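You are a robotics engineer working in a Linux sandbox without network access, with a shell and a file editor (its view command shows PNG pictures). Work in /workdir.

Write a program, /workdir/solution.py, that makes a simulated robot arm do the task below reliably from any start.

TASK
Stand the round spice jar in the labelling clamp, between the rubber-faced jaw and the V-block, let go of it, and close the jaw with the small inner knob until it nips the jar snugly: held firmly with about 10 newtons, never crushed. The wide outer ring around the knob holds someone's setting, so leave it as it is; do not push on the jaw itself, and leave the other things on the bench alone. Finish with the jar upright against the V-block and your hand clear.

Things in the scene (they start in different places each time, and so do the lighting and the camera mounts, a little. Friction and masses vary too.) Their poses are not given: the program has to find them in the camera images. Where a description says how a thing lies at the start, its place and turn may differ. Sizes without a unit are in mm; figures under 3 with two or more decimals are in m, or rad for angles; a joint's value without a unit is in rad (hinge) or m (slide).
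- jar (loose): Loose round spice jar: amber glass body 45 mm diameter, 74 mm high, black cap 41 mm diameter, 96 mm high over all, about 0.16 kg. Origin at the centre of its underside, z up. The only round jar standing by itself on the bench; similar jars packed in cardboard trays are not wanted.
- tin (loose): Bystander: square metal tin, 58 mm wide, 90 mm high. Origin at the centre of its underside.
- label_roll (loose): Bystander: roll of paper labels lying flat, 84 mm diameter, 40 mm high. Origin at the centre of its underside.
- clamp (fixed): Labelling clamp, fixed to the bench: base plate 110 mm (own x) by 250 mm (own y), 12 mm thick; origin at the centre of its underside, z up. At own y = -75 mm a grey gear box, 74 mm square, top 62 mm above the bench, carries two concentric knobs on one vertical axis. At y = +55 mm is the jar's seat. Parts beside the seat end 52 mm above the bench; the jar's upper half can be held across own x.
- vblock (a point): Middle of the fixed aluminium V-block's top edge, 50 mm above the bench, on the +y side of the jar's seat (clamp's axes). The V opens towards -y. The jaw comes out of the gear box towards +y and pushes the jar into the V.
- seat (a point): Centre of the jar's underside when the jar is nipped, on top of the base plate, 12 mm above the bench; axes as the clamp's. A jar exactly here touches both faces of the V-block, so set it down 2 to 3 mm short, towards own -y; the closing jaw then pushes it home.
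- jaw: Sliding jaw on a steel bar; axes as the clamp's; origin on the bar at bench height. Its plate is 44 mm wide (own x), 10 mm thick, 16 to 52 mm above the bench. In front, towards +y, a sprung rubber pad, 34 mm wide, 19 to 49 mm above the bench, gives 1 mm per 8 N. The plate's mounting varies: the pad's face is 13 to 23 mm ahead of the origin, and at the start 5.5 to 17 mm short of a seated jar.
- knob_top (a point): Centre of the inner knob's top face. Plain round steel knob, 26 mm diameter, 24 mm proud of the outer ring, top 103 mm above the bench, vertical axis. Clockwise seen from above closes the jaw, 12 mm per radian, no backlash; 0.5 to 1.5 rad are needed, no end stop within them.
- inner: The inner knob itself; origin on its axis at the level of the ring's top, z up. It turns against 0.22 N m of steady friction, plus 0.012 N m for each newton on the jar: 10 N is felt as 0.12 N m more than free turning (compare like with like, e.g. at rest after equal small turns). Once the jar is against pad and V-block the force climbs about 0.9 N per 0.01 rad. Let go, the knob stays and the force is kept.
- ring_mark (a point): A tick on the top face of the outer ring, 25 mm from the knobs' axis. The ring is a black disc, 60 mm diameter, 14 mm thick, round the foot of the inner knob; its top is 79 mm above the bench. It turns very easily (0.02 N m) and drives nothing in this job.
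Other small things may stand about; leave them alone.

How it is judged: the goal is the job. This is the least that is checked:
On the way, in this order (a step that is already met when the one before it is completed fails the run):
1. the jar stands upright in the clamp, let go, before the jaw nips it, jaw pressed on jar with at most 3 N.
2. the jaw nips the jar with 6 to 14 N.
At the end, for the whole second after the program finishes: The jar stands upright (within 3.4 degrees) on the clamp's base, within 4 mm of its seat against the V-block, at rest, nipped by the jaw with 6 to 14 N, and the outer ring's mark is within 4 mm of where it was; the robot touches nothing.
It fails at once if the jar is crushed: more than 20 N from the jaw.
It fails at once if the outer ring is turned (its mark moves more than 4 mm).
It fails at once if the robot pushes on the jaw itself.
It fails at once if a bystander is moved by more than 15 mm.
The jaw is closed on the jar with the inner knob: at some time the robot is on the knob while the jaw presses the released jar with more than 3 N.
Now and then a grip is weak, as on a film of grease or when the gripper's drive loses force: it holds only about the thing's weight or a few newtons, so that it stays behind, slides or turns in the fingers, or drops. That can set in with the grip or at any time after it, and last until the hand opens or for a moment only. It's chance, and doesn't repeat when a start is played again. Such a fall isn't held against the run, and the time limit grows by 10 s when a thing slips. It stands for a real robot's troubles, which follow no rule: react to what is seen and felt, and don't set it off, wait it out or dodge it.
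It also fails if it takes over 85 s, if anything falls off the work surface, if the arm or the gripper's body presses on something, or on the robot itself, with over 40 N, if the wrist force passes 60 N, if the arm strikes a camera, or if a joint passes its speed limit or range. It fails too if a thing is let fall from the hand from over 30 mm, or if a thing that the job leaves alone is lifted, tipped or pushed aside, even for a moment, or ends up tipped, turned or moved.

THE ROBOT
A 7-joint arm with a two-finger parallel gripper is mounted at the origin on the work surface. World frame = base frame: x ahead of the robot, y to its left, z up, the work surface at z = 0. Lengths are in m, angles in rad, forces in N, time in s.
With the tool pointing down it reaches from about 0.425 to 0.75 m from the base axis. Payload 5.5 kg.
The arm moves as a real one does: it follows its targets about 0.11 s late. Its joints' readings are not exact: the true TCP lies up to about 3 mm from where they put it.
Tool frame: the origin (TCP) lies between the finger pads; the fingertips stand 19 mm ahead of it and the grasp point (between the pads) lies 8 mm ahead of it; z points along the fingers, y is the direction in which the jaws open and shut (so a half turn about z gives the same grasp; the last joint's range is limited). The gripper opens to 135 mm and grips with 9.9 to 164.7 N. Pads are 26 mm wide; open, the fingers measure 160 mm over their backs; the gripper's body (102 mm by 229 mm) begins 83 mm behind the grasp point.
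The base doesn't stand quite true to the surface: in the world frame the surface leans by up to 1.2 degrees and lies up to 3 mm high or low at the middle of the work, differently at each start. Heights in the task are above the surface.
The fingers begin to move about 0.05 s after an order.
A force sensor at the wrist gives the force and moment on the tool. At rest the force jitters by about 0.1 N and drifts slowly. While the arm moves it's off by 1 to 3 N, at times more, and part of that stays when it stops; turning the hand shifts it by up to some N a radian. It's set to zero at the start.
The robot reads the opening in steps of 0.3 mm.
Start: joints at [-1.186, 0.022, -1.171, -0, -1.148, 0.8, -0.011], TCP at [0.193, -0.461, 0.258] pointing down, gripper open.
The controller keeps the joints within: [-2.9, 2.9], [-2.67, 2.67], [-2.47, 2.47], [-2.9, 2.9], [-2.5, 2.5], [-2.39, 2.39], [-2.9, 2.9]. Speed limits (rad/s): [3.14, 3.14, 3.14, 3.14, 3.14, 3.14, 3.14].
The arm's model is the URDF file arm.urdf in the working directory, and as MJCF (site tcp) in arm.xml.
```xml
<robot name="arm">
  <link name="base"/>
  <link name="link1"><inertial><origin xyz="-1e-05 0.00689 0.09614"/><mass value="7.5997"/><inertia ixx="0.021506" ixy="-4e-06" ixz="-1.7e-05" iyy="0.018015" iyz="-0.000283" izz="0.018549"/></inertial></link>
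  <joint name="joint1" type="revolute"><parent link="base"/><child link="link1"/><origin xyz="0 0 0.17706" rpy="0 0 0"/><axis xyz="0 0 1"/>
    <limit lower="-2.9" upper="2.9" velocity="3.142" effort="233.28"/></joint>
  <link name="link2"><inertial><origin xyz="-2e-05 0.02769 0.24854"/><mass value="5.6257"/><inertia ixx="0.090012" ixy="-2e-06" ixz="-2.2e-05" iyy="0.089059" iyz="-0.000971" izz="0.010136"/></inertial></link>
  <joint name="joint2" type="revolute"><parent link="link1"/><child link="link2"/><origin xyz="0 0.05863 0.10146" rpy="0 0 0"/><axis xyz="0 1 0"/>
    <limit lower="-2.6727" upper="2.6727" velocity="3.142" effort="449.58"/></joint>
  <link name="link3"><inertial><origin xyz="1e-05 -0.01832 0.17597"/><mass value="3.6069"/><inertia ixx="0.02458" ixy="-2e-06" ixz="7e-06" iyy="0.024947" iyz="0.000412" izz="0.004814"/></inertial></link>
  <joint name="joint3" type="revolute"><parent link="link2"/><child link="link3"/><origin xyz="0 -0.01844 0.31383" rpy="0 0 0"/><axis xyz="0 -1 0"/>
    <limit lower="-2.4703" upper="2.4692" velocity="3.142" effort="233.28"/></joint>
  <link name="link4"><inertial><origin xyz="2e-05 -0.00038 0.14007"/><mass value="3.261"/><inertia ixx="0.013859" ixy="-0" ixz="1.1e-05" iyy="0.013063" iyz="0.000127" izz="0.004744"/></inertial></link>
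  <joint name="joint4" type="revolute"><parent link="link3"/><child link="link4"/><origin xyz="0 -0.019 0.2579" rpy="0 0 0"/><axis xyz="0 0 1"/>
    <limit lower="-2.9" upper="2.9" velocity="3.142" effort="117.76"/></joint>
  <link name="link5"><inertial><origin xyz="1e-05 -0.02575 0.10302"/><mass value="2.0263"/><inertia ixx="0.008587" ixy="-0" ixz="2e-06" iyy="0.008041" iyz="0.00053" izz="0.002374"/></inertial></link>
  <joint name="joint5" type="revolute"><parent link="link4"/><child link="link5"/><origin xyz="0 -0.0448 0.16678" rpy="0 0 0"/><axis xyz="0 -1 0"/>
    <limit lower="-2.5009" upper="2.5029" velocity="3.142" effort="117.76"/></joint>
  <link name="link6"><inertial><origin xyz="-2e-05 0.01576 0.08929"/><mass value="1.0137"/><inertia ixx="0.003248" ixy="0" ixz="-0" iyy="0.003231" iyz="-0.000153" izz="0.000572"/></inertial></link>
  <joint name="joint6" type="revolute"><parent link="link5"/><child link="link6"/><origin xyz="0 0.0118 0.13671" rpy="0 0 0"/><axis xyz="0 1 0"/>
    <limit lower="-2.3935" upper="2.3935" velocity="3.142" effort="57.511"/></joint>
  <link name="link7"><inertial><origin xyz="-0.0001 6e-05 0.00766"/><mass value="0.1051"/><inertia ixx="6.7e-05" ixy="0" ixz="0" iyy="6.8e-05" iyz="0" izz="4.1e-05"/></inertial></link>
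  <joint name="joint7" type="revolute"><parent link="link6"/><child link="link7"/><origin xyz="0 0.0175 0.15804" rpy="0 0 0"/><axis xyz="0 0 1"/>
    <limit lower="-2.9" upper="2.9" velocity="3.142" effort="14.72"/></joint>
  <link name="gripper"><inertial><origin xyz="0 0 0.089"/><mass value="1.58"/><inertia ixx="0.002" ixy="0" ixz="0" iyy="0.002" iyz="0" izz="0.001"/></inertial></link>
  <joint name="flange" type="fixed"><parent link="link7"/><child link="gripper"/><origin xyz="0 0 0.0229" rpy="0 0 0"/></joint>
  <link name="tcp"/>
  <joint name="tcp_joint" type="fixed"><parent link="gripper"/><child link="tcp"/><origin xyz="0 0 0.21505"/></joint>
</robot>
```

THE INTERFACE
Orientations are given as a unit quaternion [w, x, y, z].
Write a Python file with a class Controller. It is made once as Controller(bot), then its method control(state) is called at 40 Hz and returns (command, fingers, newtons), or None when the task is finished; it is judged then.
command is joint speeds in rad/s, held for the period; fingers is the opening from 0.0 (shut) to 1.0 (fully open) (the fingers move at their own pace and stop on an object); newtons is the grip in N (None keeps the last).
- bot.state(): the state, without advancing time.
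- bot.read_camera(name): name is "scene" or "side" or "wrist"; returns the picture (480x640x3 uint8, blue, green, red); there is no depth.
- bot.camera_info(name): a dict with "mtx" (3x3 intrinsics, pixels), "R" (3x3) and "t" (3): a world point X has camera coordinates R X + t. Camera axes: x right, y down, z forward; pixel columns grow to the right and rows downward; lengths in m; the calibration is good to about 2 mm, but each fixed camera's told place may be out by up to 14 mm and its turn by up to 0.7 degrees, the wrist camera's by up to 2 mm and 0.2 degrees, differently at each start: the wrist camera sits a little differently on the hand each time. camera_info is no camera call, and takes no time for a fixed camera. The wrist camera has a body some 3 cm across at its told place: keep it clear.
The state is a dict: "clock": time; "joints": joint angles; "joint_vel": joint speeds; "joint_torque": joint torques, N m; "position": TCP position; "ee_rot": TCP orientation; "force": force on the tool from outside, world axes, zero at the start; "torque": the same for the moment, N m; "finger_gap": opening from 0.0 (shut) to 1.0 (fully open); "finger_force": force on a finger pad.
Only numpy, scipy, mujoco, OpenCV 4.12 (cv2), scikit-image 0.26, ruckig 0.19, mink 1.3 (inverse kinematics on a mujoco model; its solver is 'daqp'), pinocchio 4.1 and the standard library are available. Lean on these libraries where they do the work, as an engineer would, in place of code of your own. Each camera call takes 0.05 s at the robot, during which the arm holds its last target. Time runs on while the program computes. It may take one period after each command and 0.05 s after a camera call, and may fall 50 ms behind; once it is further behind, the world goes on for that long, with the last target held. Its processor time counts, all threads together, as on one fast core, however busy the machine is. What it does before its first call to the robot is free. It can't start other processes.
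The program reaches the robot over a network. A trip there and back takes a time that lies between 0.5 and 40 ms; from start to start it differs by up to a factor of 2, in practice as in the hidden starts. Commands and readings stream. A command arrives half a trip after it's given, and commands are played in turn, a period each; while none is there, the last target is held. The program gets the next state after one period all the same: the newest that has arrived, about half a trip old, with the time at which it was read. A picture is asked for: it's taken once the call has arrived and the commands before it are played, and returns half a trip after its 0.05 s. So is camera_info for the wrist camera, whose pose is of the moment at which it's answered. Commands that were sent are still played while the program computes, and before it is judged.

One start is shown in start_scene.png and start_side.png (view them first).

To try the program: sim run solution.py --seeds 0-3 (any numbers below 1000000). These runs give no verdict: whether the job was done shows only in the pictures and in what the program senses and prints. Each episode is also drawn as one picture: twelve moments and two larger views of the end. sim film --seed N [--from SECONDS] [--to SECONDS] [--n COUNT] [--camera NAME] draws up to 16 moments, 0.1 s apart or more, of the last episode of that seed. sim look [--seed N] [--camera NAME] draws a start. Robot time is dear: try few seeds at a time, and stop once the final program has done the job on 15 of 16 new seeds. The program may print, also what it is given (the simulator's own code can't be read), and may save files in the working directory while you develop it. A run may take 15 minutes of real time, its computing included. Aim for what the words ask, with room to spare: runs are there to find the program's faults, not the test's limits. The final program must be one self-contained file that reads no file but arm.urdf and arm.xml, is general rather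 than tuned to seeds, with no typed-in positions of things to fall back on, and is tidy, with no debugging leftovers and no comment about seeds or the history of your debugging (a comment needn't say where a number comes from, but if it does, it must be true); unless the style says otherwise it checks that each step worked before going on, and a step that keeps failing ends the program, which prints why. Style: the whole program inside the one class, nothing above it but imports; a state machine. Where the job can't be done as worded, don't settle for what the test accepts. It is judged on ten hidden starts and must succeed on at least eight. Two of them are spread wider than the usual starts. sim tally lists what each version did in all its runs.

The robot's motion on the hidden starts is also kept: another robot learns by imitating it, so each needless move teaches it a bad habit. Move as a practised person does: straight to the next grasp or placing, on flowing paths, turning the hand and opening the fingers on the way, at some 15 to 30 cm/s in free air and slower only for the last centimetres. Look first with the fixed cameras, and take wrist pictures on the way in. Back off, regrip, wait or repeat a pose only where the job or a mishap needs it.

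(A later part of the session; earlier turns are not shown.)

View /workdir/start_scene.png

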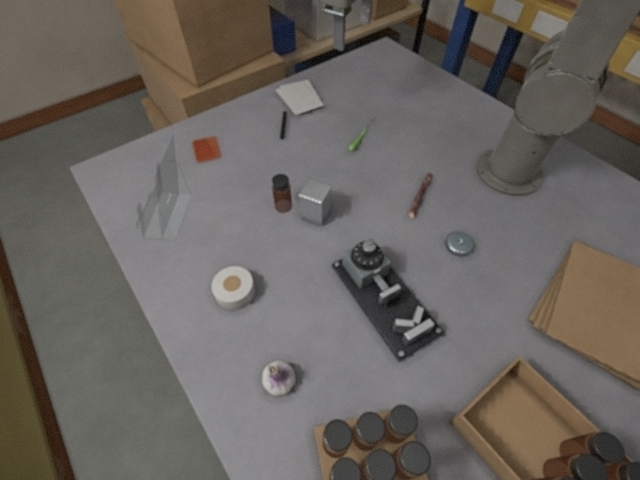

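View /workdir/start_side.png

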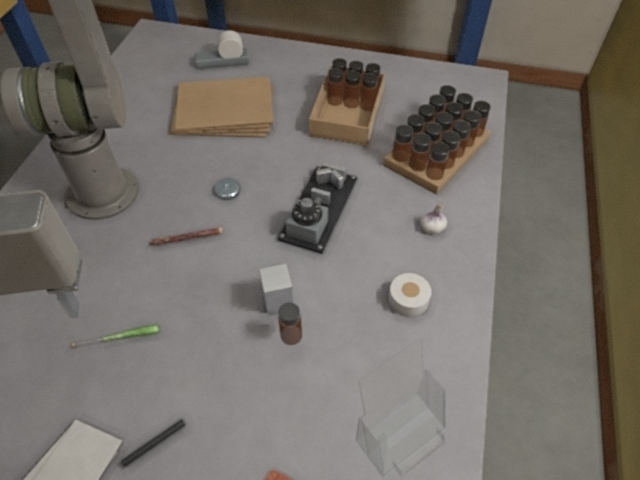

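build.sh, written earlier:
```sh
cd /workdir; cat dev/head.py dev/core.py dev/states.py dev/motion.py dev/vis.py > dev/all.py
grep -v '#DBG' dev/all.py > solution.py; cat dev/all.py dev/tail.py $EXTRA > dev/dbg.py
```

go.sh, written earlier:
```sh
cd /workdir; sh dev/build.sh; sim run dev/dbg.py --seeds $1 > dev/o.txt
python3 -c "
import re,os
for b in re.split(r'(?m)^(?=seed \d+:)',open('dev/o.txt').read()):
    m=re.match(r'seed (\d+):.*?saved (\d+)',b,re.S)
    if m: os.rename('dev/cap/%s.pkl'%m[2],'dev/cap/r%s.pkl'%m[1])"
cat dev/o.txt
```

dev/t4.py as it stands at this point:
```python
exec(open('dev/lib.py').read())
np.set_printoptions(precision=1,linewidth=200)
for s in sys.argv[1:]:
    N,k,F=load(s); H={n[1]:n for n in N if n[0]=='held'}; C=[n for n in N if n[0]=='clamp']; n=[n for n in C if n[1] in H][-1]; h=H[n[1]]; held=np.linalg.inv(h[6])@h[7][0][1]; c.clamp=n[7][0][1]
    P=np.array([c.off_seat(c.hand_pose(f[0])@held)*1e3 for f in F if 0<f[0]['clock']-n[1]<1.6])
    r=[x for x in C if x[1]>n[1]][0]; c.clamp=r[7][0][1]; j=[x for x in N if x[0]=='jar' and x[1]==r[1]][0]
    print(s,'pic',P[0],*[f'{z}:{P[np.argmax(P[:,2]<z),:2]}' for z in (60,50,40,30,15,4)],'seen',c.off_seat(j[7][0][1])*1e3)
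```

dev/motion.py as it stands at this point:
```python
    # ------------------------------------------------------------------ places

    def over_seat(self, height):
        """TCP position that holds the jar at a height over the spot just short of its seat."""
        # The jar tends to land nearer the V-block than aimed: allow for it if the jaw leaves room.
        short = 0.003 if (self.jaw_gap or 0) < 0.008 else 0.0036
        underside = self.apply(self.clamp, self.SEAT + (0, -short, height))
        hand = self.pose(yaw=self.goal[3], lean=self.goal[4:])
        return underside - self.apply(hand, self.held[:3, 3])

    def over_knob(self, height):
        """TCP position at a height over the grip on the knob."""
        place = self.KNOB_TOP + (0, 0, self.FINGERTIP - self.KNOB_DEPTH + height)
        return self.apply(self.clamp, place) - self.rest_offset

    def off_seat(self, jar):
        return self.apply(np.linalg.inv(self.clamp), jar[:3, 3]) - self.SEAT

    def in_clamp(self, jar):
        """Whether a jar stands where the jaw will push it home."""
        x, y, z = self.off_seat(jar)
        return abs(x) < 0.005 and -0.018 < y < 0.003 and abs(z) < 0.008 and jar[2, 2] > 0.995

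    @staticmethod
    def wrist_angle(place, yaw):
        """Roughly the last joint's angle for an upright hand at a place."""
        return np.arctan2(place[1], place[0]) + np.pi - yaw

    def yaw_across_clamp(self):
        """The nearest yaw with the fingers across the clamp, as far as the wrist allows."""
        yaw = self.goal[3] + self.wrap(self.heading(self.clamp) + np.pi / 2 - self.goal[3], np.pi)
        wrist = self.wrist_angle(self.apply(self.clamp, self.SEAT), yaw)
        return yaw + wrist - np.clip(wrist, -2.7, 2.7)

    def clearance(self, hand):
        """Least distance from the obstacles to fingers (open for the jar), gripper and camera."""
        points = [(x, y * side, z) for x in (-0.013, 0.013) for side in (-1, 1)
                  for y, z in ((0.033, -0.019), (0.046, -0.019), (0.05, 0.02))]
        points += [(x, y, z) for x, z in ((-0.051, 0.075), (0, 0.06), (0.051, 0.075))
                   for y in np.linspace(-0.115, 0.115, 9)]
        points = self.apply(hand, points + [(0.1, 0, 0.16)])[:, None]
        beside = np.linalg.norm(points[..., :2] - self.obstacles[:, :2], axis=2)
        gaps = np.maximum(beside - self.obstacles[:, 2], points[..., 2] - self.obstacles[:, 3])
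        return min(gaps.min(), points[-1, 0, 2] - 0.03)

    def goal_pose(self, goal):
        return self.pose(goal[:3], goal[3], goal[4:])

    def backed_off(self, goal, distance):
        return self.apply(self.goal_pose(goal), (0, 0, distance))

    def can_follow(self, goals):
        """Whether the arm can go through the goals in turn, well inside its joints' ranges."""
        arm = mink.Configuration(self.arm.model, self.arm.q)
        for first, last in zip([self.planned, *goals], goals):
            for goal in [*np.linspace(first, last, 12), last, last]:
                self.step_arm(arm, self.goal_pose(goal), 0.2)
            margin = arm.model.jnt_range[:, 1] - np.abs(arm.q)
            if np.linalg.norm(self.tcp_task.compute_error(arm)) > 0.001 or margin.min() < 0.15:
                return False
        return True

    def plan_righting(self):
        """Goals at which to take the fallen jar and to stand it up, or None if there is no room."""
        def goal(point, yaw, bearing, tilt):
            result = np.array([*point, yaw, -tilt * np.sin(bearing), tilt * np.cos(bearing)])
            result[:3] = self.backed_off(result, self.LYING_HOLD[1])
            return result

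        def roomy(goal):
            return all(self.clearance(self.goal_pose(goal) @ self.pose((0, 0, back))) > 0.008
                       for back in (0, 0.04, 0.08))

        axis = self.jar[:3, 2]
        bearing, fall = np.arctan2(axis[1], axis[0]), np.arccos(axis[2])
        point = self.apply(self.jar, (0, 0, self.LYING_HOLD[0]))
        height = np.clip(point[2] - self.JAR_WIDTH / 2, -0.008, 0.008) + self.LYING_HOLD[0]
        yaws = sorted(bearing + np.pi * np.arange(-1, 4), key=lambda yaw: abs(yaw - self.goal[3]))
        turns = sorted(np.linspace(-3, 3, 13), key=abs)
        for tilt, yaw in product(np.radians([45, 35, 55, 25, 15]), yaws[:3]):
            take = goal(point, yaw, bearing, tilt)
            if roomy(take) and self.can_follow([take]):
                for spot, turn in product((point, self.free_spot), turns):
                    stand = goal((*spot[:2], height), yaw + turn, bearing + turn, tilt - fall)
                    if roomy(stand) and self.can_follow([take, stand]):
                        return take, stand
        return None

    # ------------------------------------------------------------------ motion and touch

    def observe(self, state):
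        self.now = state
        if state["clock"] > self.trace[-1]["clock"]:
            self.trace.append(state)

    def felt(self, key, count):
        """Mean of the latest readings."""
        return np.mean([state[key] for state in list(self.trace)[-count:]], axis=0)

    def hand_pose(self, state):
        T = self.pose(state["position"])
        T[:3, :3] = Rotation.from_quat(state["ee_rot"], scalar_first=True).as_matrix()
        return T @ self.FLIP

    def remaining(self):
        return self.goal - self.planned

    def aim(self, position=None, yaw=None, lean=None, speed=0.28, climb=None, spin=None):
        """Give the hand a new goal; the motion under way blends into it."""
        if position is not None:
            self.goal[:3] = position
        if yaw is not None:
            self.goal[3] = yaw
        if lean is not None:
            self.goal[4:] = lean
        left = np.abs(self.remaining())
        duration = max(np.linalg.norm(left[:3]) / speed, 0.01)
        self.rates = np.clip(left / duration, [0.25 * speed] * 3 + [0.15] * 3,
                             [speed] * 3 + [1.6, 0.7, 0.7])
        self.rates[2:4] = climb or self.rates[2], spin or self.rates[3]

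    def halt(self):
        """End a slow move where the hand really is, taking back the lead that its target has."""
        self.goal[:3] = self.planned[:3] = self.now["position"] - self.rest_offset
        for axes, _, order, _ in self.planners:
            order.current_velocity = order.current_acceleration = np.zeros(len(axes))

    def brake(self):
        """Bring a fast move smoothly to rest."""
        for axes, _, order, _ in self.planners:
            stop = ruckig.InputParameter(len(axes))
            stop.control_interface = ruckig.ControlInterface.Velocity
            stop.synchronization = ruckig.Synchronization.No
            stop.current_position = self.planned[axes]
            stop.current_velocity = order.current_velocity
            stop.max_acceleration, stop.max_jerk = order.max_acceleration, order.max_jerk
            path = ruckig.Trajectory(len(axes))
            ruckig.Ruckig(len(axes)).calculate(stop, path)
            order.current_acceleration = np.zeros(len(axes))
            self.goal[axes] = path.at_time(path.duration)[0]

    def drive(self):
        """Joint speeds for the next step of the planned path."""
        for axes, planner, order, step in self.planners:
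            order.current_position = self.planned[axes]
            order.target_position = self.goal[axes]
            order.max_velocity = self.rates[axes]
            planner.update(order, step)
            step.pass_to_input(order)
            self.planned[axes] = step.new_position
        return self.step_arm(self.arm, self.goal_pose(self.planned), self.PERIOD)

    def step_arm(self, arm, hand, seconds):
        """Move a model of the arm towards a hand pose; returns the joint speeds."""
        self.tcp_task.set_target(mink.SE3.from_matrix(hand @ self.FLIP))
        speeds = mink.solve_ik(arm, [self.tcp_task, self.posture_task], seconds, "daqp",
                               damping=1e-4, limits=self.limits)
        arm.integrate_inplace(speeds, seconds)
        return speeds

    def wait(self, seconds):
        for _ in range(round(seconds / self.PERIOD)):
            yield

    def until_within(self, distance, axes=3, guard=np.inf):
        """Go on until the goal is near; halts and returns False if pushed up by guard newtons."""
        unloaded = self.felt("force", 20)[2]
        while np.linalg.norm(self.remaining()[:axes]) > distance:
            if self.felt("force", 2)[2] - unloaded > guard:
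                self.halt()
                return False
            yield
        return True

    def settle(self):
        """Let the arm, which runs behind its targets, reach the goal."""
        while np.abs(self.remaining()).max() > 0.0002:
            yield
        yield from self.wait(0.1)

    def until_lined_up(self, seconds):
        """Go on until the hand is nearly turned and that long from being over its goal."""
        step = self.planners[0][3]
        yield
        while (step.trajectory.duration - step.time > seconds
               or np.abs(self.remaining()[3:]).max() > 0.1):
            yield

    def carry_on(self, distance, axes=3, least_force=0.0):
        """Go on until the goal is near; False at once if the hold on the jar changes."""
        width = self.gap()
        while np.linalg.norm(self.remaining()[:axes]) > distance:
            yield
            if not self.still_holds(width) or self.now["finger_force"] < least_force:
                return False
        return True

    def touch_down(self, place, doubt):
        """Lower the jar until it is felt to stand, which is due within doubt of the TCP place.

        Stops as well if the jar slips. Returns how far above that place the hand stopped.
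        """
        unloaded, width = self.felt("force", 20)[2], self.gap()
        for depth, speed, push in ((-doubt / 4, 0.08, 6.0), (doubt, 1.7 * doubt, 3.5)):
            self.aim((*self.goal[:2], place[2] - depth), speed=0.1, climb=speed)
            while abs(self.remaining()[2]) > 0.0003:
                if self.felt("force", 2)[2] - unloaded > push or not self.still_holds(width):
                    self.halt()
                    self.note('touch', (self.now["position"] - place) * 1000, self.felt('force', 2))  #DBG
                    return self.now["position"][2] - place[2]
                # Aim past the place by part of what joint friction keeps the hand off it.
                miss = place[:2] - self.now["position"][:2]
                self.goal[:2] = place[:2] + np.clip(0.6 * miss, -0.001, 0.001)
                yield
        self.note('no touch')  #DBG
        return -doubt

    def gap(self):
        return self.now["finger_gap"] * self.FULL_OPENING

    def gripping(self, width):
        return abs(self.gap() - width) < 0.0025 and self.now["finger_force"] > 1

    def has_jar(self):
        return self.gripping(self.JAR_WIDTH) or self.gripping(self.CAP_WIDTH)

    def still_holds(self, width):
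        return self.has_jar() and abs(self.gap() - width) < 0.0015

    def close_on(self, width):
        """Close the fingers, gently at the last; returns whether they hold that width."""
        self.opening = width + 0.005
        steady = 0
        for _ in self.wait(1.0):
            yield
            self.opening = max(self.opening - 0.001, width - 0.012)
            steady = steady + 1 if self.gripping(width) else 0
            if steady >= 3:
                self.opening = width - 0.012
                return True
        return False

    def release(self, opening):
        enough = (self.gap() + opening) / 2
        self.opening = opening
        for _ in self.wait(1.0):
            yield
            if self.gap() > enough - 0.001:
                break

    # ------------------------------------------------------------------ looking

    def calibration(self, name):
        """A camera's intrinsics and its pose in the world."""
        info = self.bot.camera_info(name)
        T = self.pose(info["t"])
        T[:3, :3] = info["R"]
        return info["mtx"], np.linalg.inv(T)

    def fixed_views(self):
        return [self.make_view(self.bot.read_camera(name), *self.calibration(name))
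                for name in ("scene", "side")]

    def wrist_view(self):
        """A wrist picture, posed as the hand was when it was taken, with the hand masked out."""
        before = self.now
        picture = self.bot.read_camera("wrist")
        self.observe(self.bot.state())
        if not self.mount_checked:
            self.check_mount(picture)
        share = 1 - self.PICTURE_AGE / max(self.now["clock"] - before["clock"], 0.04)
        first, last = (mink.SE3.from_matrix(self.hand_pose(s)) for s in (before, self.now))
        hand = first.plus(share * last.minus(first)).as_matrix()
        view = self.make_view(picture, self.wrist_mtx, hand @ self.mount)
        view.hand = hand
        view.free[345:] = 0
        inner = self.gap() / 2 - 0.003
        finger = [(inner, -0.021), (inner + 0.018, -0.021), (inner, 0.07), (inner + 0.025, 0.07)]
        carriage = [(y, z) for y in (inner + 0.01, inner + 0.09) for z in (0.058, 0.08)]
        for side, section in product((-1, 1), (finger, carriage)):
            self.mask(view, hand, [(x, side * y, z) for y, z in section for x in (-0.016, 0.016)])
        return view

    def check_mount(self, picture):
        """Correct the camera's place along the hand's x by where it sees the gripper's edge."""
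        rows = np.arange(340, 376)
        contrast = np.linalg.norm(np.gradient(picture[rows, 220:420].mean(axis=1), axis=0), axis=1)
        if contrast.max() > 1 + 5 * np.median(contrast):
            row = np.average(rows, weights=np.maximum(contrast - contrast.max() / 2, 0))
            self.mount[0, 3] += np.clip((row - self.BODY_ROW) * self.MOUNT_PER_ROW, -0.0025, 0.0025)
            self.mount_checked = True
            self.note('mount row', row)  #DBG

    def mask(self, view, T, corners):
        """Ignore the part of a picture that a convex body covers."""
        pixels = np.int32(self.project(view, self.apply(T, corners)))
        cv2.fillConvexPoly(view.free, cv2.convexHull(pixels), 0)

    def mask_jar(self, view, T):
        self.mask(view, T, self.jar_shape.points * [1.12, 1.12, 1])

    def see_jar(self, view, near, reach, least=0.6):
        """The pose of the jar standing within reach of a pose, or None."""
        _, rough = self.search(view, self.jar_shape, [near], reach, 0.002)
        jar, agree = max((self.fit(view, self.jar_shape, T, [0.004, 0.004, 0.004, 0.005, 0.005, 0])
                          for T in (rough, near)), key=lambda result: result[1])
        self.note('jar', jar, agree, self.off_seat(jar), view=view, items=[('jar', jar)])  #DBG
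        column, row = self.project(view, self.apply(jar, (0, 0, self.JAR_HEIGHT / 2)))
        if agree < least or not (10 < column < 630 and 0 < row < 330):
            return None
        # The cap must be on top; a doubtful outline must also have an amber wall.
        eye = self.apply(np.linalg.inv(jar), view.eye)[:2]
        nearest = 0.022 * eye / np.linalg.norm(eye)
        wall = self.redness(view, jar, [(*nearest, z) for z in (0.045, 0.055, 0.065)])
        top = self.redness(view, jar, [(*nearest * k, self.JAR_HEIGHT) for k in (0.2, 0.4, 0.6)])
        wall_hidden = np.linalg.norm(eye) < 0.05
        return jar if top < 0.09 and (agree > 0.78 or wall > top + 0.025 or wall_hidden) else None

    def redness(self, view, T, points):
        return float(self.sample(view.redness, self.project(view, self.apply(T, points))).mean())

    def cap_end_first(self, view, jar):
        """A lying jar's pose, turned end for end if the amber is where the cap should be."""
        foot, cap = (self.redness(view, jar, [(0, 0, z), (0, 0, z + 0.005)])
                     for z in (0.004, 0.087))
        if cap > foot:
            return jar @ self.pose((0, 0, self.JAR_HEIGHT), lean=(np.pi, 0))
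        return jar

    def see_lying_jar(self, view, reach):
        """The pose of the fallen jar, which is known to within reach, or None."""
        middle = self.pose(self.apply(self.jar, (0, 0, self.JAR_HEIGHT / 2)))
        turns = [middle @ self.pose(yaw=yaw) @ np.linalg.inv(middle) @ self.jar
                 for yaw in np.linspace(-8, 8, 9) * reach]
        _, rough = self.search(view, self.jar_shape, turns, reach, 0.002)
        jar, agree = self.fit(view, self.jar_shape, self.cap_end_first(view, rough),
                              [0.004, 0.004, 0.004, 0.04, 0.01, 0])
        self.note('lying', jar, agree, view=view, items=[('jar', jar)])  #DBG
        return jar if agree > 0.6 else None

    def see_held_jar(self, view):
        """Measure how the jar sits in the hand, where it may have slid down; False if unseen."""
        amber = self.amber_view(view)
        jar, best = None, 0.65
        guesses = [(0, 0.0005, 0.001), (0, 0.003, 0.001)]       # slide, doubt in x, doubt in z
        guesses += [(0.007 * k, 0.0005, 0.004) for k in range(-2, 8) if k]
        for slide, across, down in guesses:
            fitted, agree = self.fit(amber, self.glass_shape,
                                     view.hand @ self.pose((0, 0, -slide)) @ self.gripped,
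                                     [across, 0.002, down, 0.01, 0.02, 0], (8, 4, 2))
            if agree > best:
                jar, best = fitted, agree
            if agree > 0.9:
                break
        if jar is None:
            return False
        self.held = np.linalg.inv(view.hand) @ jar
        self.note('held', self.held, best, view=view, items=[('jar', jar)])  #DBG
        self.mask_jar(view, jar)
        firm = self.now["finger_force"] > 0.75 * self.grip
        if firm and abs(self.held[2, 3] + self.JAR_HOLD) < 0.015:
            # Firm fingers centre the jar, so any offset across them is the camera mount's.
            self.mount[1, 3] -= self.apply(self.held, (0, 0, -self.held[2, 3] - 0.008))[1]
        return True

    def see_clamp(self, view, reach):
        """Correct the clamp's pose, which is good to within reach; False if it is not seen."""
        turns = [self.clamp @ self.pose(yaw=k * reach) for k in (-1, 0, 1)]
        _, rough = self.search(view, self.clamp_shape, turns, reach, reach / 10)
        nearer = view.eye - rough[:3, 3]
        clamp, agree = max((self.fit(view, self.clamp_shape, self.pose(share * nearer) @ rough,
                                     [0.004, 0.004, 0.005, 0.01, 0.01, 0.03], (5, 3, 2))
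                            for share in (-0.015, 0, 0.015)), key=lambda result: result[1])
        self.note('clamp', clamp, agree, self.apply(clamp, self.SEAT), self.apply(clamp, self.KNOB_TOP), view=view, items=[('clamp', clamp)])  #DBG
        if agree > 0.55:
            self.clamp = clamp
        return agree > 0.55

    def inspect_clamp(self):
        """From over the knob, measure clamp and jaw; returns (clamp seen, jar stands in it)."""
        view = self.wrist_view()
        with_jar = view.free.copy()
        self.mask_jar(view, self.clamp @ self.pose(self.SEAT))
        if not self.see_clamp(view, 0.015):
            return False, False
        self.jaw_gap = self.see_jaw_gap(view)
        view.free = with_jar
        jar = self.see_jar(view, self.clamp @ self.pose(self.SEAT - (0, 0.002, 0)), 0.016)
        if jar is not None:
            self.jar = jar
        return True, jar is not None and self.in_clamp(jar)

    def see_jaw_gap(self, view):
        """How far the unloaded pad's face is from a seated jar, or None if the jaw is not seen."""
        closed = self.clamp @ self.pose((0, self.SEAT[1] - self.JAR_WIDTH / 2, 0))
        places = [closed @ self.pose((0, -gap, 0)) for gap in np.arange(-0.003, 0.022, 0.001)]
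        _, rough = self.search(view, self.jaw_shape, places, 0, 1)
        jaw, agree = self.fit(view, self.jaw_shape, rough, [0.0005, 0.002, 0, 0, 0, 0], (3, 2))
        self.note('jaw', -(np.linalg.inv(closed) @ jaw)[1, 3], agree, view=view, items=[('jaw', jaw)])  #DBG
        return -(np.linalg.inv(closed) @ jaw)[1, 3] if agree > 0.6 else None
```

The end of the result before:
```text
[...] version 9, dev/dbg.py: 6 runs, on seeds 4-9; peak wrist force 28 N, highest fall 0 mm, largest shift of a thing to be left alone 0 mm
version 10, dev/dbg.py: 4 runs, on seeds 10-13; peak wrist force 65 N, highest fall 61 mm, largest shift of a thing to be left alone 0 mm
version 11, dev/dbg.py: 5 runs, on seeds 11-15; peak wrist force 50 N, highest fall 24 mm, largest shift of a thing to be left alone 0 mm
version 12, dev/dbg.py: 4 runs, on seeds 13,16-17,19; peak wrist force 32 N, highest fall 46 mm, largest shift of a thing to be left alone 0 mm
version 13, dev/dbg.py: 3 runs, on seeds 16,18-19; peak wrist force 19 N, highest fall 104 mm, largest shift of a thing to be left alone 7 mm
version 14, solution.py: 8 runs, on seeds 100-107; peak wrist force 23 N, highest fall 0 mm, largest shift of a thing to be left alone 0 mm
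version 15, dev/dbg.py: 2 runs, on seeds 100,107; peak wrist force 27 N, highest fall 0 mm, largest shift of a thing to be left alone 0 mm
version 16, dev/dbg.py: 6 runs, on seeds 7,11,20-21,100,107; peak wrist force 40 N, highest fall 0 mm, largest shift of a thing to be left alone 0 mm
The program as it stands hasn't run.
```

```bash
cd /workdir && cat > dev/t5.py <<'E'
exec(open('dev/lib.py').read())
np.set_printoptions(precision=1,linewidth=200,suppress=True)
for s in sys.argv[1:]:
    N,k,F=load(s); H={n[1]:n for n in N if n[0]=='held'}; C=[n for n in N if n[0]=='clamp']
    n=[n for n in C if n[1] in H][-1]; ref=n[7][0][1]; c.clamp=ref
    print(s,'seats',*[c.off_seat(x[7][0][1]@c.pose(c.SEAT))*1e3 for x in C])
    print('   held',*[(np.linalg.inv(h[6])@h[7][0][1])[:3,3]*1e3 for h in H.values()], 'hand x in clamp', (np.linalg.inv(ref)@n[6])[:3,0])
    print('   jar after',*[c.off_seat(x[7][0][1])*1e3 for x in N if x[0]=='jar' and x[1]>n[1]], 'jaw',[(round(x[1],1),x[2]) for x in N if x[0]=='jaw'][:0])
    t=n[1]; f=[f[0] for f in F if abs(f[0]['clock']-t)<0.2]
    print('   vel',[(round(b['clock']-t,3),(np.linalg.inv(ref)[:3,:3]@(b['position']-a['position'])/(b['clock']-a['clock']+1e-9)*1e3).round().tolist()) for a,b in zip(f,f[1:])][1:6])
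E
python3 dev/t5.py 100 107 11 7 20 21; grep -e seed -e ' jaw' dev/o.txt | head -40; cat dev/tail.py
```

```text
100 seats [0.2 2.9 0.6] [ 0. -0.  0.] [ 2.  -0.6  3.3] [ 2.1 -0.5  3.6]
   held [ -0.7   1.2 -65.4] [ -0.7   0.5 -65.4] hand x in clamp [-0.  1.  0.]
   jar after [ 2.2 -1.6  2.7] [ 1.9 -0.2  3.3] jaw []
   vel [(-0.142, [-47.0, 132.0, -80.0]), (-0.117, [-46.0, 119.0, -81.0]), (-0.092, [-42.0, 104.0, -79.0]), (-0.067, [-35.0, 87.0, -79.0]), (0.025, [-20.0, 49.0, -69.0])]
107 seats [ 1.7 -2.2  2.6] [0. 0. 0.] [1.1 0.3 1.2] [1.5 0.3 1.6]
   held [  0.7   0.4 -66.2] [  0.8   0.5 -66.1] hand x in clamp [-0.  1.  0.]
   jar after [ 1.5 -0.7  0.4] [1.3 0.5 1.5] jaw []
   vel [(-0.142, [-34.0, 137.0, -63.0]), (-0.117, [-37.0, 126.0, -64.0]), (-0.092, [-40.0, 113.0, -65.0]), (-0.067, [-38.0, 98.0, -64.0]), (0.025, [-29.0, 57.0, -57.0])]
11 seats [ 0.9 -1.  -0.1] [-0. -0. -0.] [ 0.9 -1.1 -1.3] [ 0.6 -1.1 -1.7] [ 1.3 -0.1  0. ]
   held [ -2.5  -0.5 -65.2] [ -2.   -0.5 -64.8] hand x in clamp [-0.  1. -0.]
   jar after [ 1.1 -1.1 -1.8] [ 2.  -0.1 -4.1] [ 0.7  0.6 -0.5] jaw []
   vel [(-0.133, [22.0, 132.0, -64.0]), (-0.108, [25.0, 129.0, -65.0]), (-0.083, [28.0, 121.0, -64.0]), (-0.058, [29.0, 110.0, -64.0]), (0.025, [16.0, 71.0, -61.0])]
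7 seats [ 0.8 -2.1  0.9] [-0. -0. -0.] [ 0.9  0.9 -0. ] [1.5 1.1 0.9]
   held [  1.7   0.3 -66.1] [  1.6  -0.  -66. ] hand x in clamp [-0.  1. -0.]
   jar after [ 2.2 -1.3  1. ] [ 1.2  1.7 -1.1] jaw []
   vel [(-0.133, [11.0, 135.0, -68.0]), (-0.108, [15.0, 115.0, -68.0]), (-0.083, [20.0, 95.0, -68.0]), (-0.058, [21.0, 74.0, -67.0]), (0.025, [14.0, 33.0, -61.0])]
20 seats [ 0.7 -0.4  3.8] [ 0. -0.  0.] [ 2.6 -0.7  1.3] [2.4 0.5 3.1]
   held [ -0.2   0.4 -77.7] [ -0.9  -0.2 -66.5] [ -0.8  -0.5 -66.5] hand x in clamp [0. 1. 0.]
   jar after [ 2.4 -1.6  1.9] [2.4 0.6 2.9] jaw []
   vel [(-0.142, [36.0, 126.0, -57.0]), (-0.117, [36.0, 113.0, -57.0]), (-0.092, [34.0, 98.0, -58.0]), (-0.067, [29.0, 79.0, -59.0]), (0.025, [28.0, 44.0, -48.0])]
21 seats [ 0.1 -1.5  4.4] [ 0. -0.  0.] [1.  0.7 3.6] [1.7 1.  3.2]
   held [ -0.1   0.9 -65.2] [ -0.1   0.6 -65.1] hand x in clamp [-0.  1.  0.]
   jar after [ 1.8 -1.9  3.9] [1.3 1.6 2.2] jaw []
   vel [(-0.133, [32.0, 147.0, -62.0]), (-0.108, [33.0, 141.0, -62.0]), (-0.083, [34.0, 128.0, -62.0]), (-0.058, [34.0, 113.0, -63.0]), (0.025, [17.0, 66.0, -58.0])]
seed 100: ran (15.96 s, 0.53 s of it while the program computed)
    5.31 jaw 0.0102 0.9
    9.23 jaw 0.0108 0.95
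    14.59 jaw -0.0015 0.95
seed 107: ran (16.15 s, 0.54 s of it while the program computed)
    5.54 jaw 0.0083 0.95
    9.29 jaw 0.0079 1.0
    14.78 jaw -0.0016 1.0
seed 11: ran (18.52 s, 0.6 s of it while the program computed)
    4.91 jaw 0.0074 0.75
    9.28 jaw 0.0096 1.0
    12.60 jaw 0.0018 1.0
    17.14 jaw -0.0016 0.95
seed 7: ran (16.14 s, 0.61 s of it while the program computed)
    5.95 jaw 0.0072 1.0
    9.57 jaw 0.0062 0.95
    14.76 jaw -0.0015 1.0
seed 20: ran (18.32 s, 0.48 s of it while the program computed)
    6.79 jaw 0.0154 1.0
    10.74 jaw 0.0146 1.0
    16.95 jaw -0.0013 1.0
seed 21: ran (15.61 s, 0.46 s of it while the program computed)
    4.88 jaw 0.0119 1.0
    8.53 jaw 0.0115 1.0
    14.24 jaw -0.0017 1.0
seed 7 drawn, picture: /workdir/pics/film_121_7.png
seed 11 drawn, picture: /workdir/pics/film_121_11.png
seed 20 drawn, picture: /workdir/pics/film_121_20.png
seed 21 drawn, picture: /workdir/pics/film_121_21.png
seed 100 drawn, picture: /workdir/pics/film_121_100.png
seed 107 drawn, picture: /workdir/pics/film_121_107.png

import pickle, time
class Controller(Controller):
    def __init__(s, bot):
        s.notes=[]; s.knob_log=[]; s.full=[]
        super().__init__(bot)
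    def note(s, name, *a, view=None, items=None):
        def f(x):
            if isinstance(x,np.ndarray) and x.shape==(4,4): return '<%s y%.3f l%s>'%((x[:3,3]*1000).round(1),s.heading(x),s.lean(x).round(3))
            if isinstance(x,(np.ndarray,float)): return str(np.round(x,4))
            return str(x)
        np.set_printoptions(suppress=True)
        print('%.2f'%s.now['clock'],name,*map(f,a))
        if view is not None: s.notes.append((name,s.now['clock'],view.image.astype('u1'),view.free.copy(),view.projection,view.eye,getattr(view,'hand',None),items))
    def control(s, st):
        try: r=super().control(st)
        except Exception:
            import traceback; print(traceback.format_exc()); r=None
        s.full.append((st,np.array(s.planned),s.opening))
        if r is None:
            n=time.time_ns(); pickle.dump((s.notes,s.knob_log,s.full),open('/workdir/dev/cap/%d.pkl'%n,'wb')); print('saved',n)
        return r
```

```bash
cd /workdir && python3 - <<'E'
exec(open('dev/ed.py').read())
import inspect
print(open('dev/ed.py').read())
E
sed -i 's/short = 0.003 if (self.jaw_gap or 0) < 0.008 else 0.0036/short = 0.0036 if (self.jaw_gap or 0) < 0.0075 else 0.0042/' dev/motion.py; grep -n "short = " dev/motion.py
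echo "{(.616,-.251):('place',0.1,.4,.047,0)}" > dev/when; EXTRA=dev/inject.py sh dev/go.sh 13 | cut -c1-170
```

```text
def sub(f,a,b):
    s=open(f).read(); assert a in s,(f,a); open(f,'w').write(s.replace(a,b))
def between(f,a,b,new):
    s=open(f).read(); i=s.index(a); j=s.index(b,i) if b else len(s); open(f,'w').write(s[:i]+new+s[j:])

6:        short = 0.0036 if (self.jaw_gap or 0) < 0.0075 else 0.0042
seed 13: ran (15.73 s, 0.45 s of it while the program computed)
  peaks (forces smoothed over 0.04 s; joint_speed as a share of its limit): {'wrist_N': 15.15, 'joint_speed': 0.41}
  printed:
    ('place', 0.1, 0.4, 0.047, 0)
    0.53 state reach_jar
    0.53 yaw 0.0 0.0933
    2.31 mount row 359.0568
    2.31 jar <[ 625.7 -252.2    0.5] y0.000 l[ 0.005 -0.002]> 0.9643 [ 0.1309 -0.4278 -0.0115]
    2.46 state grip_jar
    2.95 jar <[ 627.3 -250.9    0.4] y0.000 l[0.004 0.006]> 0.9364 [ 0.1322 -0.4261 -0.0116]
    3.70 state carry
    5.84 held <[  0.2  -0.2 -65.7] y0.000 l[ 0.009 -0.011]> 0.9722
    5.84 clamp <[591.4 139.    2.8] y-0.217 l[0.004 0.009]> 0.8239 [0.6033 0.1926 0.015 ] [0.5761 0.0653 0.1057]
    5.84 jaw 0.0111 1.0
    6.35 held <[  0.2   0.5 -65.8] y0.000 l[ 0.007 -0.01 ]> 1.0
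    6.35 clamp <[589.1 139.2   0.6] y-0.221 l[0.01 0.01]> 0.9182 [0.6013 0.1928 0.013 ] [0.5736 0.0651 0.103 ]
    6.90 state place
    7.10 touch [ 0.2955  0.0405 57.1807] [ 0.4374  0.1129 -1.079 ]
    7.4 s: the jar slipped down into the clamp.
    7.55 state reach_knob
    8.66 clamp <[590.1 139.    1. ] y-0.225 l[0.012 0.011]> 0.8716 [0.6025 0.1925 0.0135] [0.5745 0.0647 0.1034]
    8.66 jaw 0.0103 1.0
    8.66 jar <[596.5 188.1  13.8] y-0.225 l[0.01  0.011]> 0.8981 [-0.0048 -0.0056  0.0002]
    9.21 state tighten
    9.53 pinch [0.3637 0.0522 1.4578] [-3.9372 -0.5125 10.2493]
    13.38 nip 9.4961 0.2455 turned 1.0382 past contact 0.178
    13.53 state withdraw
    14.37 clamp <[591.4 139.3   1.7] y-0.221 l[0.015 0.003]> 0.8169 [0.6035 0.1928 0.0144] [0.5752 0.0646 0.1036]
    14.37 jaw -0.0017 1.0
    14.37 jar <[603.2 193.5  13.6] y-0.221 l[0.014 0.005]> 0.8649 [-0.0005  0.0006 -0.0009]
    Done: the jar is on its seat, nipped with about 9.5 N.
    saved 1799219542023349881
seed 13 drawn, picture: /workdir/pics/film_122_13.png
1 run
```

```bash
cd /workdir && sh dev/build.sh; wc -l solution.py; awk 'length>100' solution.py; grep -n -i -e dbg -e 'note(' -e seed -e knob_log solution.py; python3 - <<'E'
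import re
s=open('solution.py').read()
for n in re.findall(r'def (\w+)',s)+re.findall(r'(?m)^    ([A-Z_]+) =',s)+list(set(re.findall(r'self\.(\w+) =',s))):
    if len(re.findall(r'\b'+n+r'\b',s))<2: print('unused',n)
E
sim run solution.py --seeds 200-207
```

```text
1128 solution.py
unused __init__
seed 200: ran (15.42 s, 0.38 s of it while the program computed)
  peaks (forces smoothed over 0.04 s; joint_speed as a share of its limit): {'wrist_N': 9.07, 'joint_speed': 0.3}
  printed:
    Done: the jar is on its seat, nipped with about 8.7 N.
seed 201: ran (16.69 s, 0.33 s of it while the program computed)
  peaks (forces smoothed over 0.04 s; joint_speed as a share of its limit): {'wrist_N': 11.42, 'joint_speed': 0.33}
  printed:
    Done: the jar is on its seat, nipped with about 9.3 N.
seed 202: ran (16.84 s, 0.38 s of it while the program computed)
  peaks (forces smoothed over 0.04 s; joint_speed as a share of its limit): {'wrist_N': 26.15, 'joint_speed': 0.22}
  printed:
    Done: the jar is on its seat, nipped with about 9.0 N.
seed 203: ran (16.22 s, 0.39 s of it while the program computed)
  peaks (forces smoothed over 0.04 s; joint_speed as a share of its limit): {'wrist_N': 21.04, 'joint_speed': 0.31}
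  printed:
    Done: the jar is on its seat, nipped with about 9.0 N.
seed 204: ran (15.89 s, 0.33 s of it while the program computed)
  peaks (forces smoothed over 0.04 s; joint_speed as a share of its limit): {'wrist_N': 18.43, 'joint_speed': 0.48}
  printed:
    Done: the jar is on its seat, nipped with about 9.1 N.
seed 205: ran (15.15 s, 0.39 s of it while the program computed)
  peaks (forces smoothed over 0.04 s; joint_speed as a share of its limit): {'wrist_N': 10.47, 'joint_speed': 0.35}
  printed:
    Done: the jar is on its seat, nipped with about 9.7 N.
seed 206: ran (16.54 s, 0.39 s of it while the program computed)
  peaks (forces smoothed over 0.04 s; joint_speed as a share of its limit): {'wrist_N': 14.65, 'joint_speed': 0.36}
  printed:
    Done: the jar is on its seat, nipped with about 10.5 N.
seed 207: ran (15.85 s, 0.38 s of it while the program computed)
  peaks (forces smoothed over 0.04 s; joint_speed as a share of its limit): {'wrist_N': 13.3, 'joint_speed': 0.23}
  printed:
    Done: the jar is on its seat, nipped with about 8.8 N.
seed 200 drawn, picture: /workdir/pics/film_130_200.png
seed 201 drawn, picture: /workdir/pics/film_130_201.png
seed 202 drawn, picture: /workdir/pics/film_130_202.png
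seed 203 drawn, picture: /workdir/pics/film_130_203.png
seed 204 drawn, picture: /workdir/pics/film_130_204.png
seed 205 drawn, picture: /workdir/pics/film_130_205.png
seed 206 drawn, picture: /workdir/pics/film_130_206.png
seed 207 drawn, picture: /workdir/pics/film_130_207.png
8 run
```

View /workdir/pics/film_130_202.png

```bash
cd /workdir && sim run solution.py --seeds 208-215; sim tally | tail -4
```

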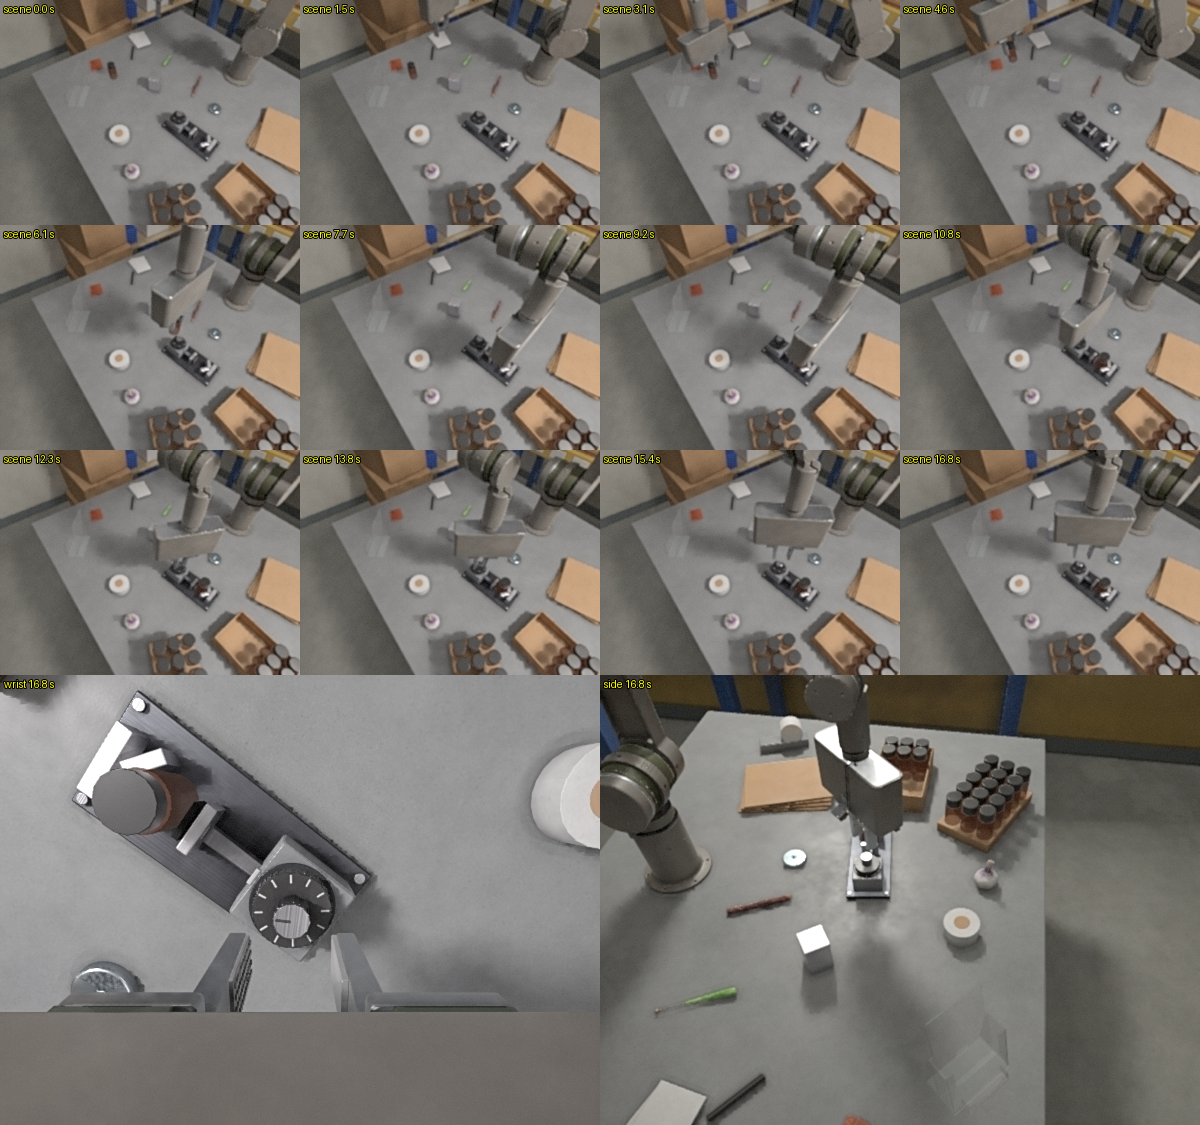

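```text
seed 208: ran (19.37 s, 0.32 s of it while the program computed)
  peaks (forces smoothed over 0.04 s; joint_speed as a share of its limit): {'wrist_N': 25.55, 'joint_speed': 0.22}
  printed:
    4.4 s: the jar is badly held; trying again.
    Done: the jar is on its seat, nipped with about 10.1 N.
seed 209: ran (17.05 s, 0.36 s of it while the program computed)
  peaks (forces smoothed over 0.04 s; joint_speed as a share of its limit): {'wrist_N': 19.96, 'joint_speed': 0.5}
  printed:
    Done: the jar is on its seat, nipped with about 9.9 N.
seed 210: ran (19.2 s, 0.32 s of it while the program computed)
  peaks (forces smoothed over 0.04 s; joint_speed as a share of its limit): {'wrist_N': 27.7, 'joint_speed': 0.23}
  printed:
    3.8 s: the jar is badly held; trying again.
    Done: the jar is on its seat, nipped with about 10.1 N.
seed 211: ran (15.58 s, 0.38 s of it while the program computed)
  peaks (forces smoothed over 0.04 s; joint_speed as a share of its limit): {'wrist_N': 11.1, 'joint_speed': 0.26}
  printed:
    Done: the jar is on its seat, nipped with about 9.6 N.
seed 212: ran (16.46 s, 0.38 s of it while the program computed)
  peaks (forces smoothed over 0.04 s; joint_speed as a share of its limit): {'wrist_N': 15.23, 'joint_speed': 0.22}
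  printed:
    Done: the jar is on its seat, nipped with about 8.8 N.
seed 213: ran (18.08 s, 0.43 s of it while the program computed)
  peaks (forces smoothed over 0.04 s; joint_speed as a share of its limit): {'wrist_N': 9.96, 'joint_speed': 0.27}
  printed:
    4.4 s: the jar is badly held; trying again.
    Done: the jar is on its seat, nipped with about 9.4 N.
seed 214: ran (16.75 s, 0.39 s of it while the program computed)
  peaks (forces smoothed over 0.04 s; joint_speed as a share of its limit): {'wrist_N': 21.8, 'joint_speed': 0.22}
  printed:
    Done: the jar is on its seat, nipped with about 9.4 N.
seed 215: ran (15.9 s, 0.44 s of it while the program computed)
  peaks (forces smoothed over 0.04 s; joint_speed as a share of its limit): {'wrist_N': 20.01, 'joint_speed': 0.22}
  printed:
    Done: the jar is on its seat, nipped with about 10.0 N.
seed 208 drawn, picture: /workdir/pics/film_138_208.png
seed 209 drawn, picture: /workdir/pics/film_138_209.png
seed 210 drawn, picture: /workdir/pics/film_138_210.png
seed 211 drawn, picture: /workdir/pics/film_138_211.png
seed 212 drawn, picture: /workdir/pics/film_138_212.png
seed 213 drawn, picture: /workdir/pics/film_138_213.png
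seed 214 drawn, picture: /workdir/pics/film_138_214.png
seed 215 drawn, picture: /workdir/pics/film_138_215.png
8 run
version 15, dev/dbg.py: 2 runs, on seeds 100,107; peak wrist force 27 N, highest fall 0 mm, largest shift of a thing to be left alone 0 mm
version 16, dev/dbg.py: 6 runs, on seeds 7,11,20-21,100,107; peak wrist force 40 N, highest fall 0 mm, largest shift of a thing to be left alone 0 mm
version 17, dev/dbg.py: 1 runs, on seeds 13; peak wrist force 15 N, highest fall 28 mm, largest shift of a thing to be left alone 0 mm
version 18, solution.py as it stands: 16 runs, on seeds 200-215; peak wrist force 28 N, highest fall 0 mm, largest shift of a thing to be left alone 0 mm
```

```bash
cd /workdir && python3 - <<'E'
import cv2,numpy as np
T=[]
for s in range(200,216):
    im=cv2.imread(f'pics/film_{130 if s<208 else 138}_{s}.png')[675:1015,:600]
    im=cv2.resize(im,(450,255),interpolation=cv2.INTER_AREA); cv2.putText(im,str(s),(390,20),0,.6,(0,255,255),2); T.append(im)
cv2.imwrite('dev/end.png',np.vstack([np.hstack(T[i:i+4]) for i in range(0,16,4)]))
E
sim film --seed 210 --from 3.0 --to 7.5 --n 12 --camera wrist
```

View /workdir/dev/end.png

```text
picture: /workdir/pics/part_0_210.png
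```

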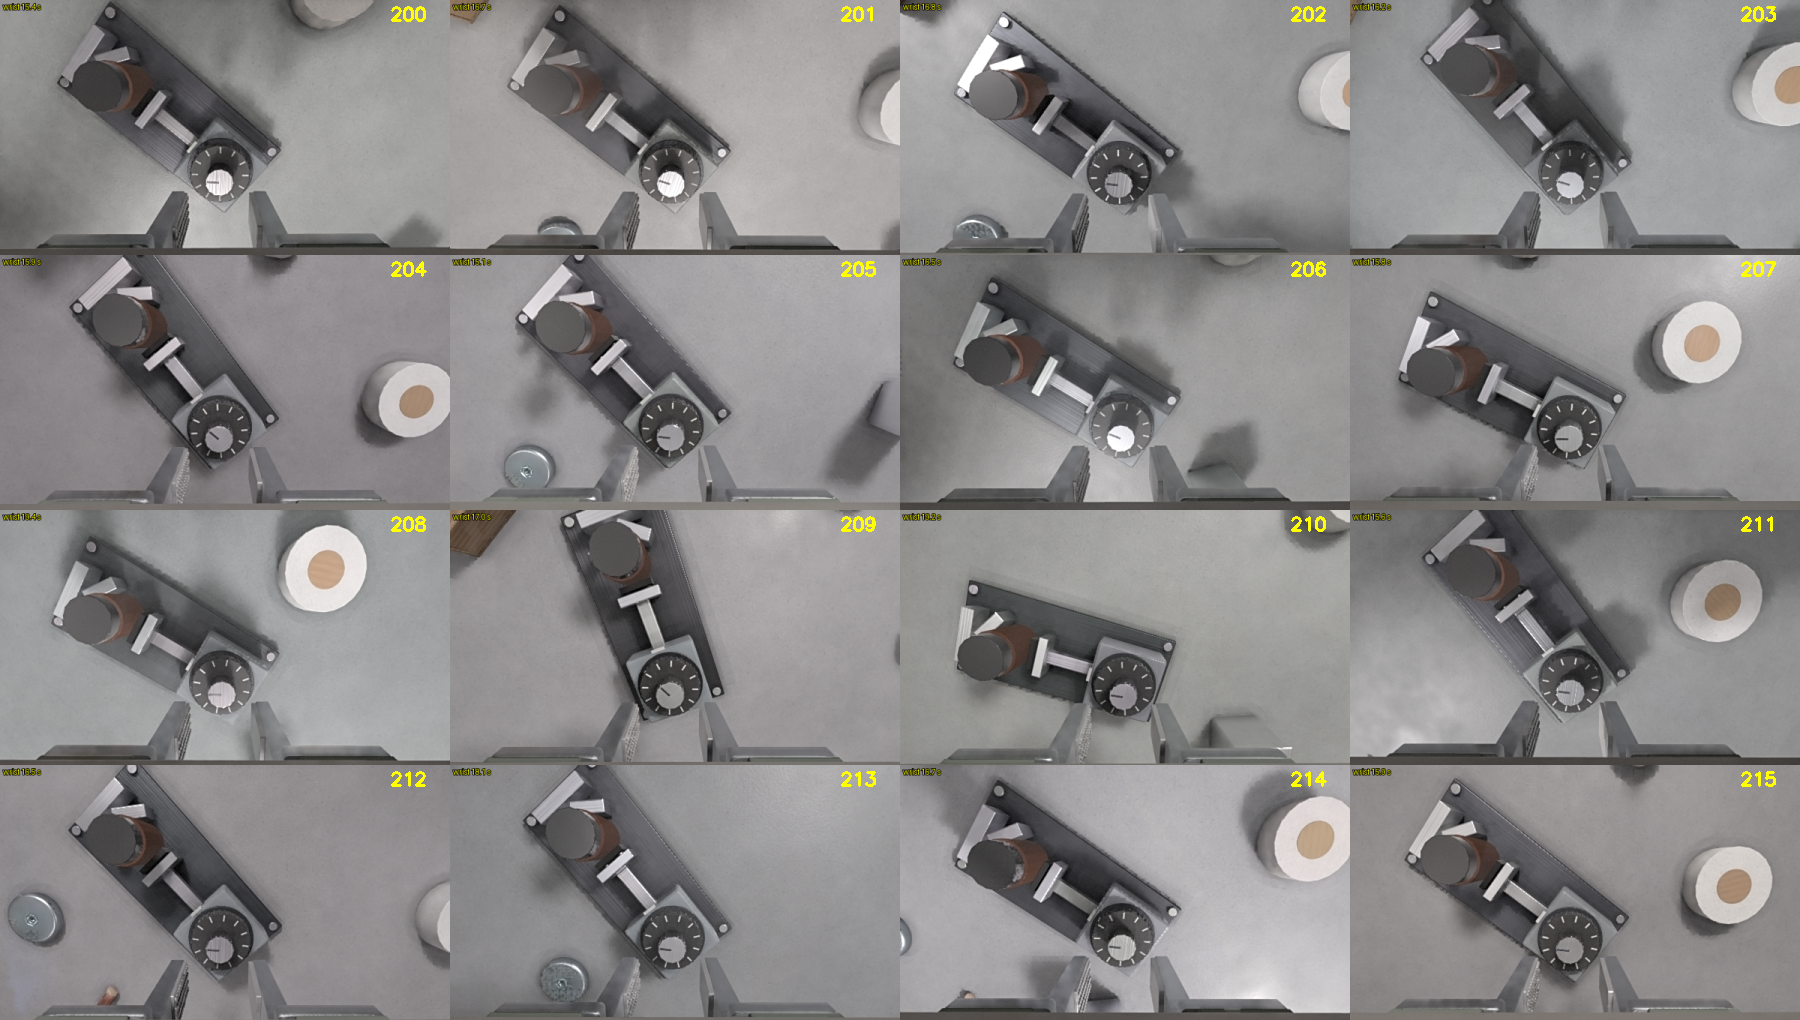

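View /workdir/pics/part_0_210.png

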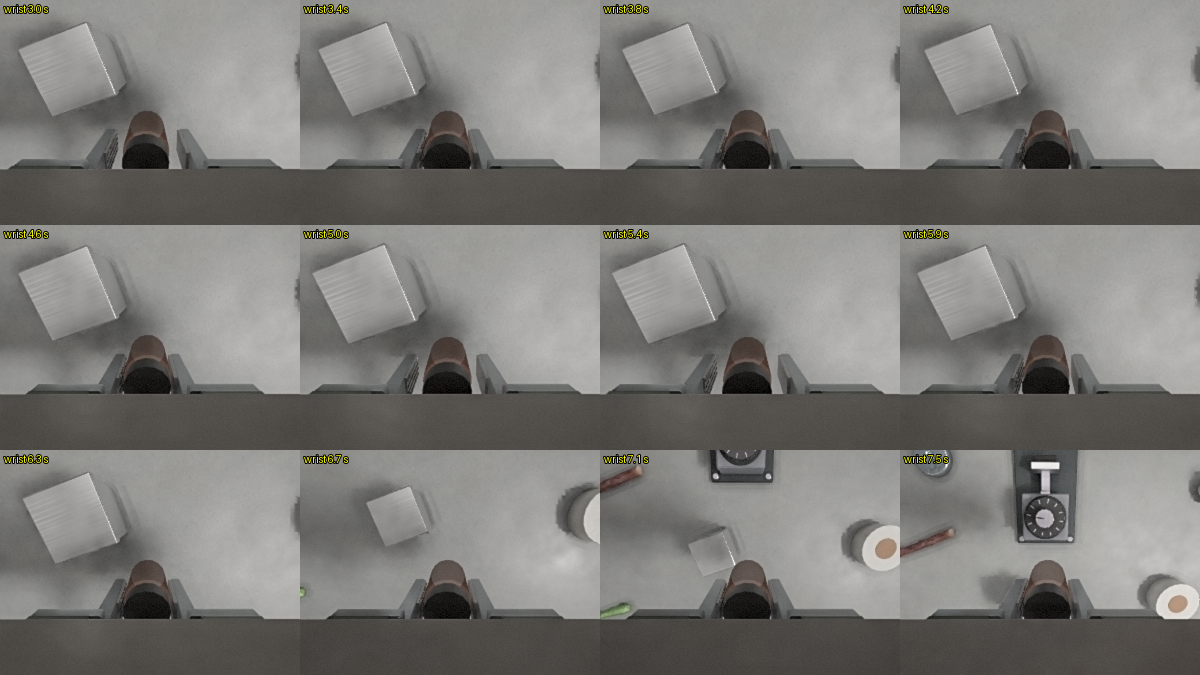

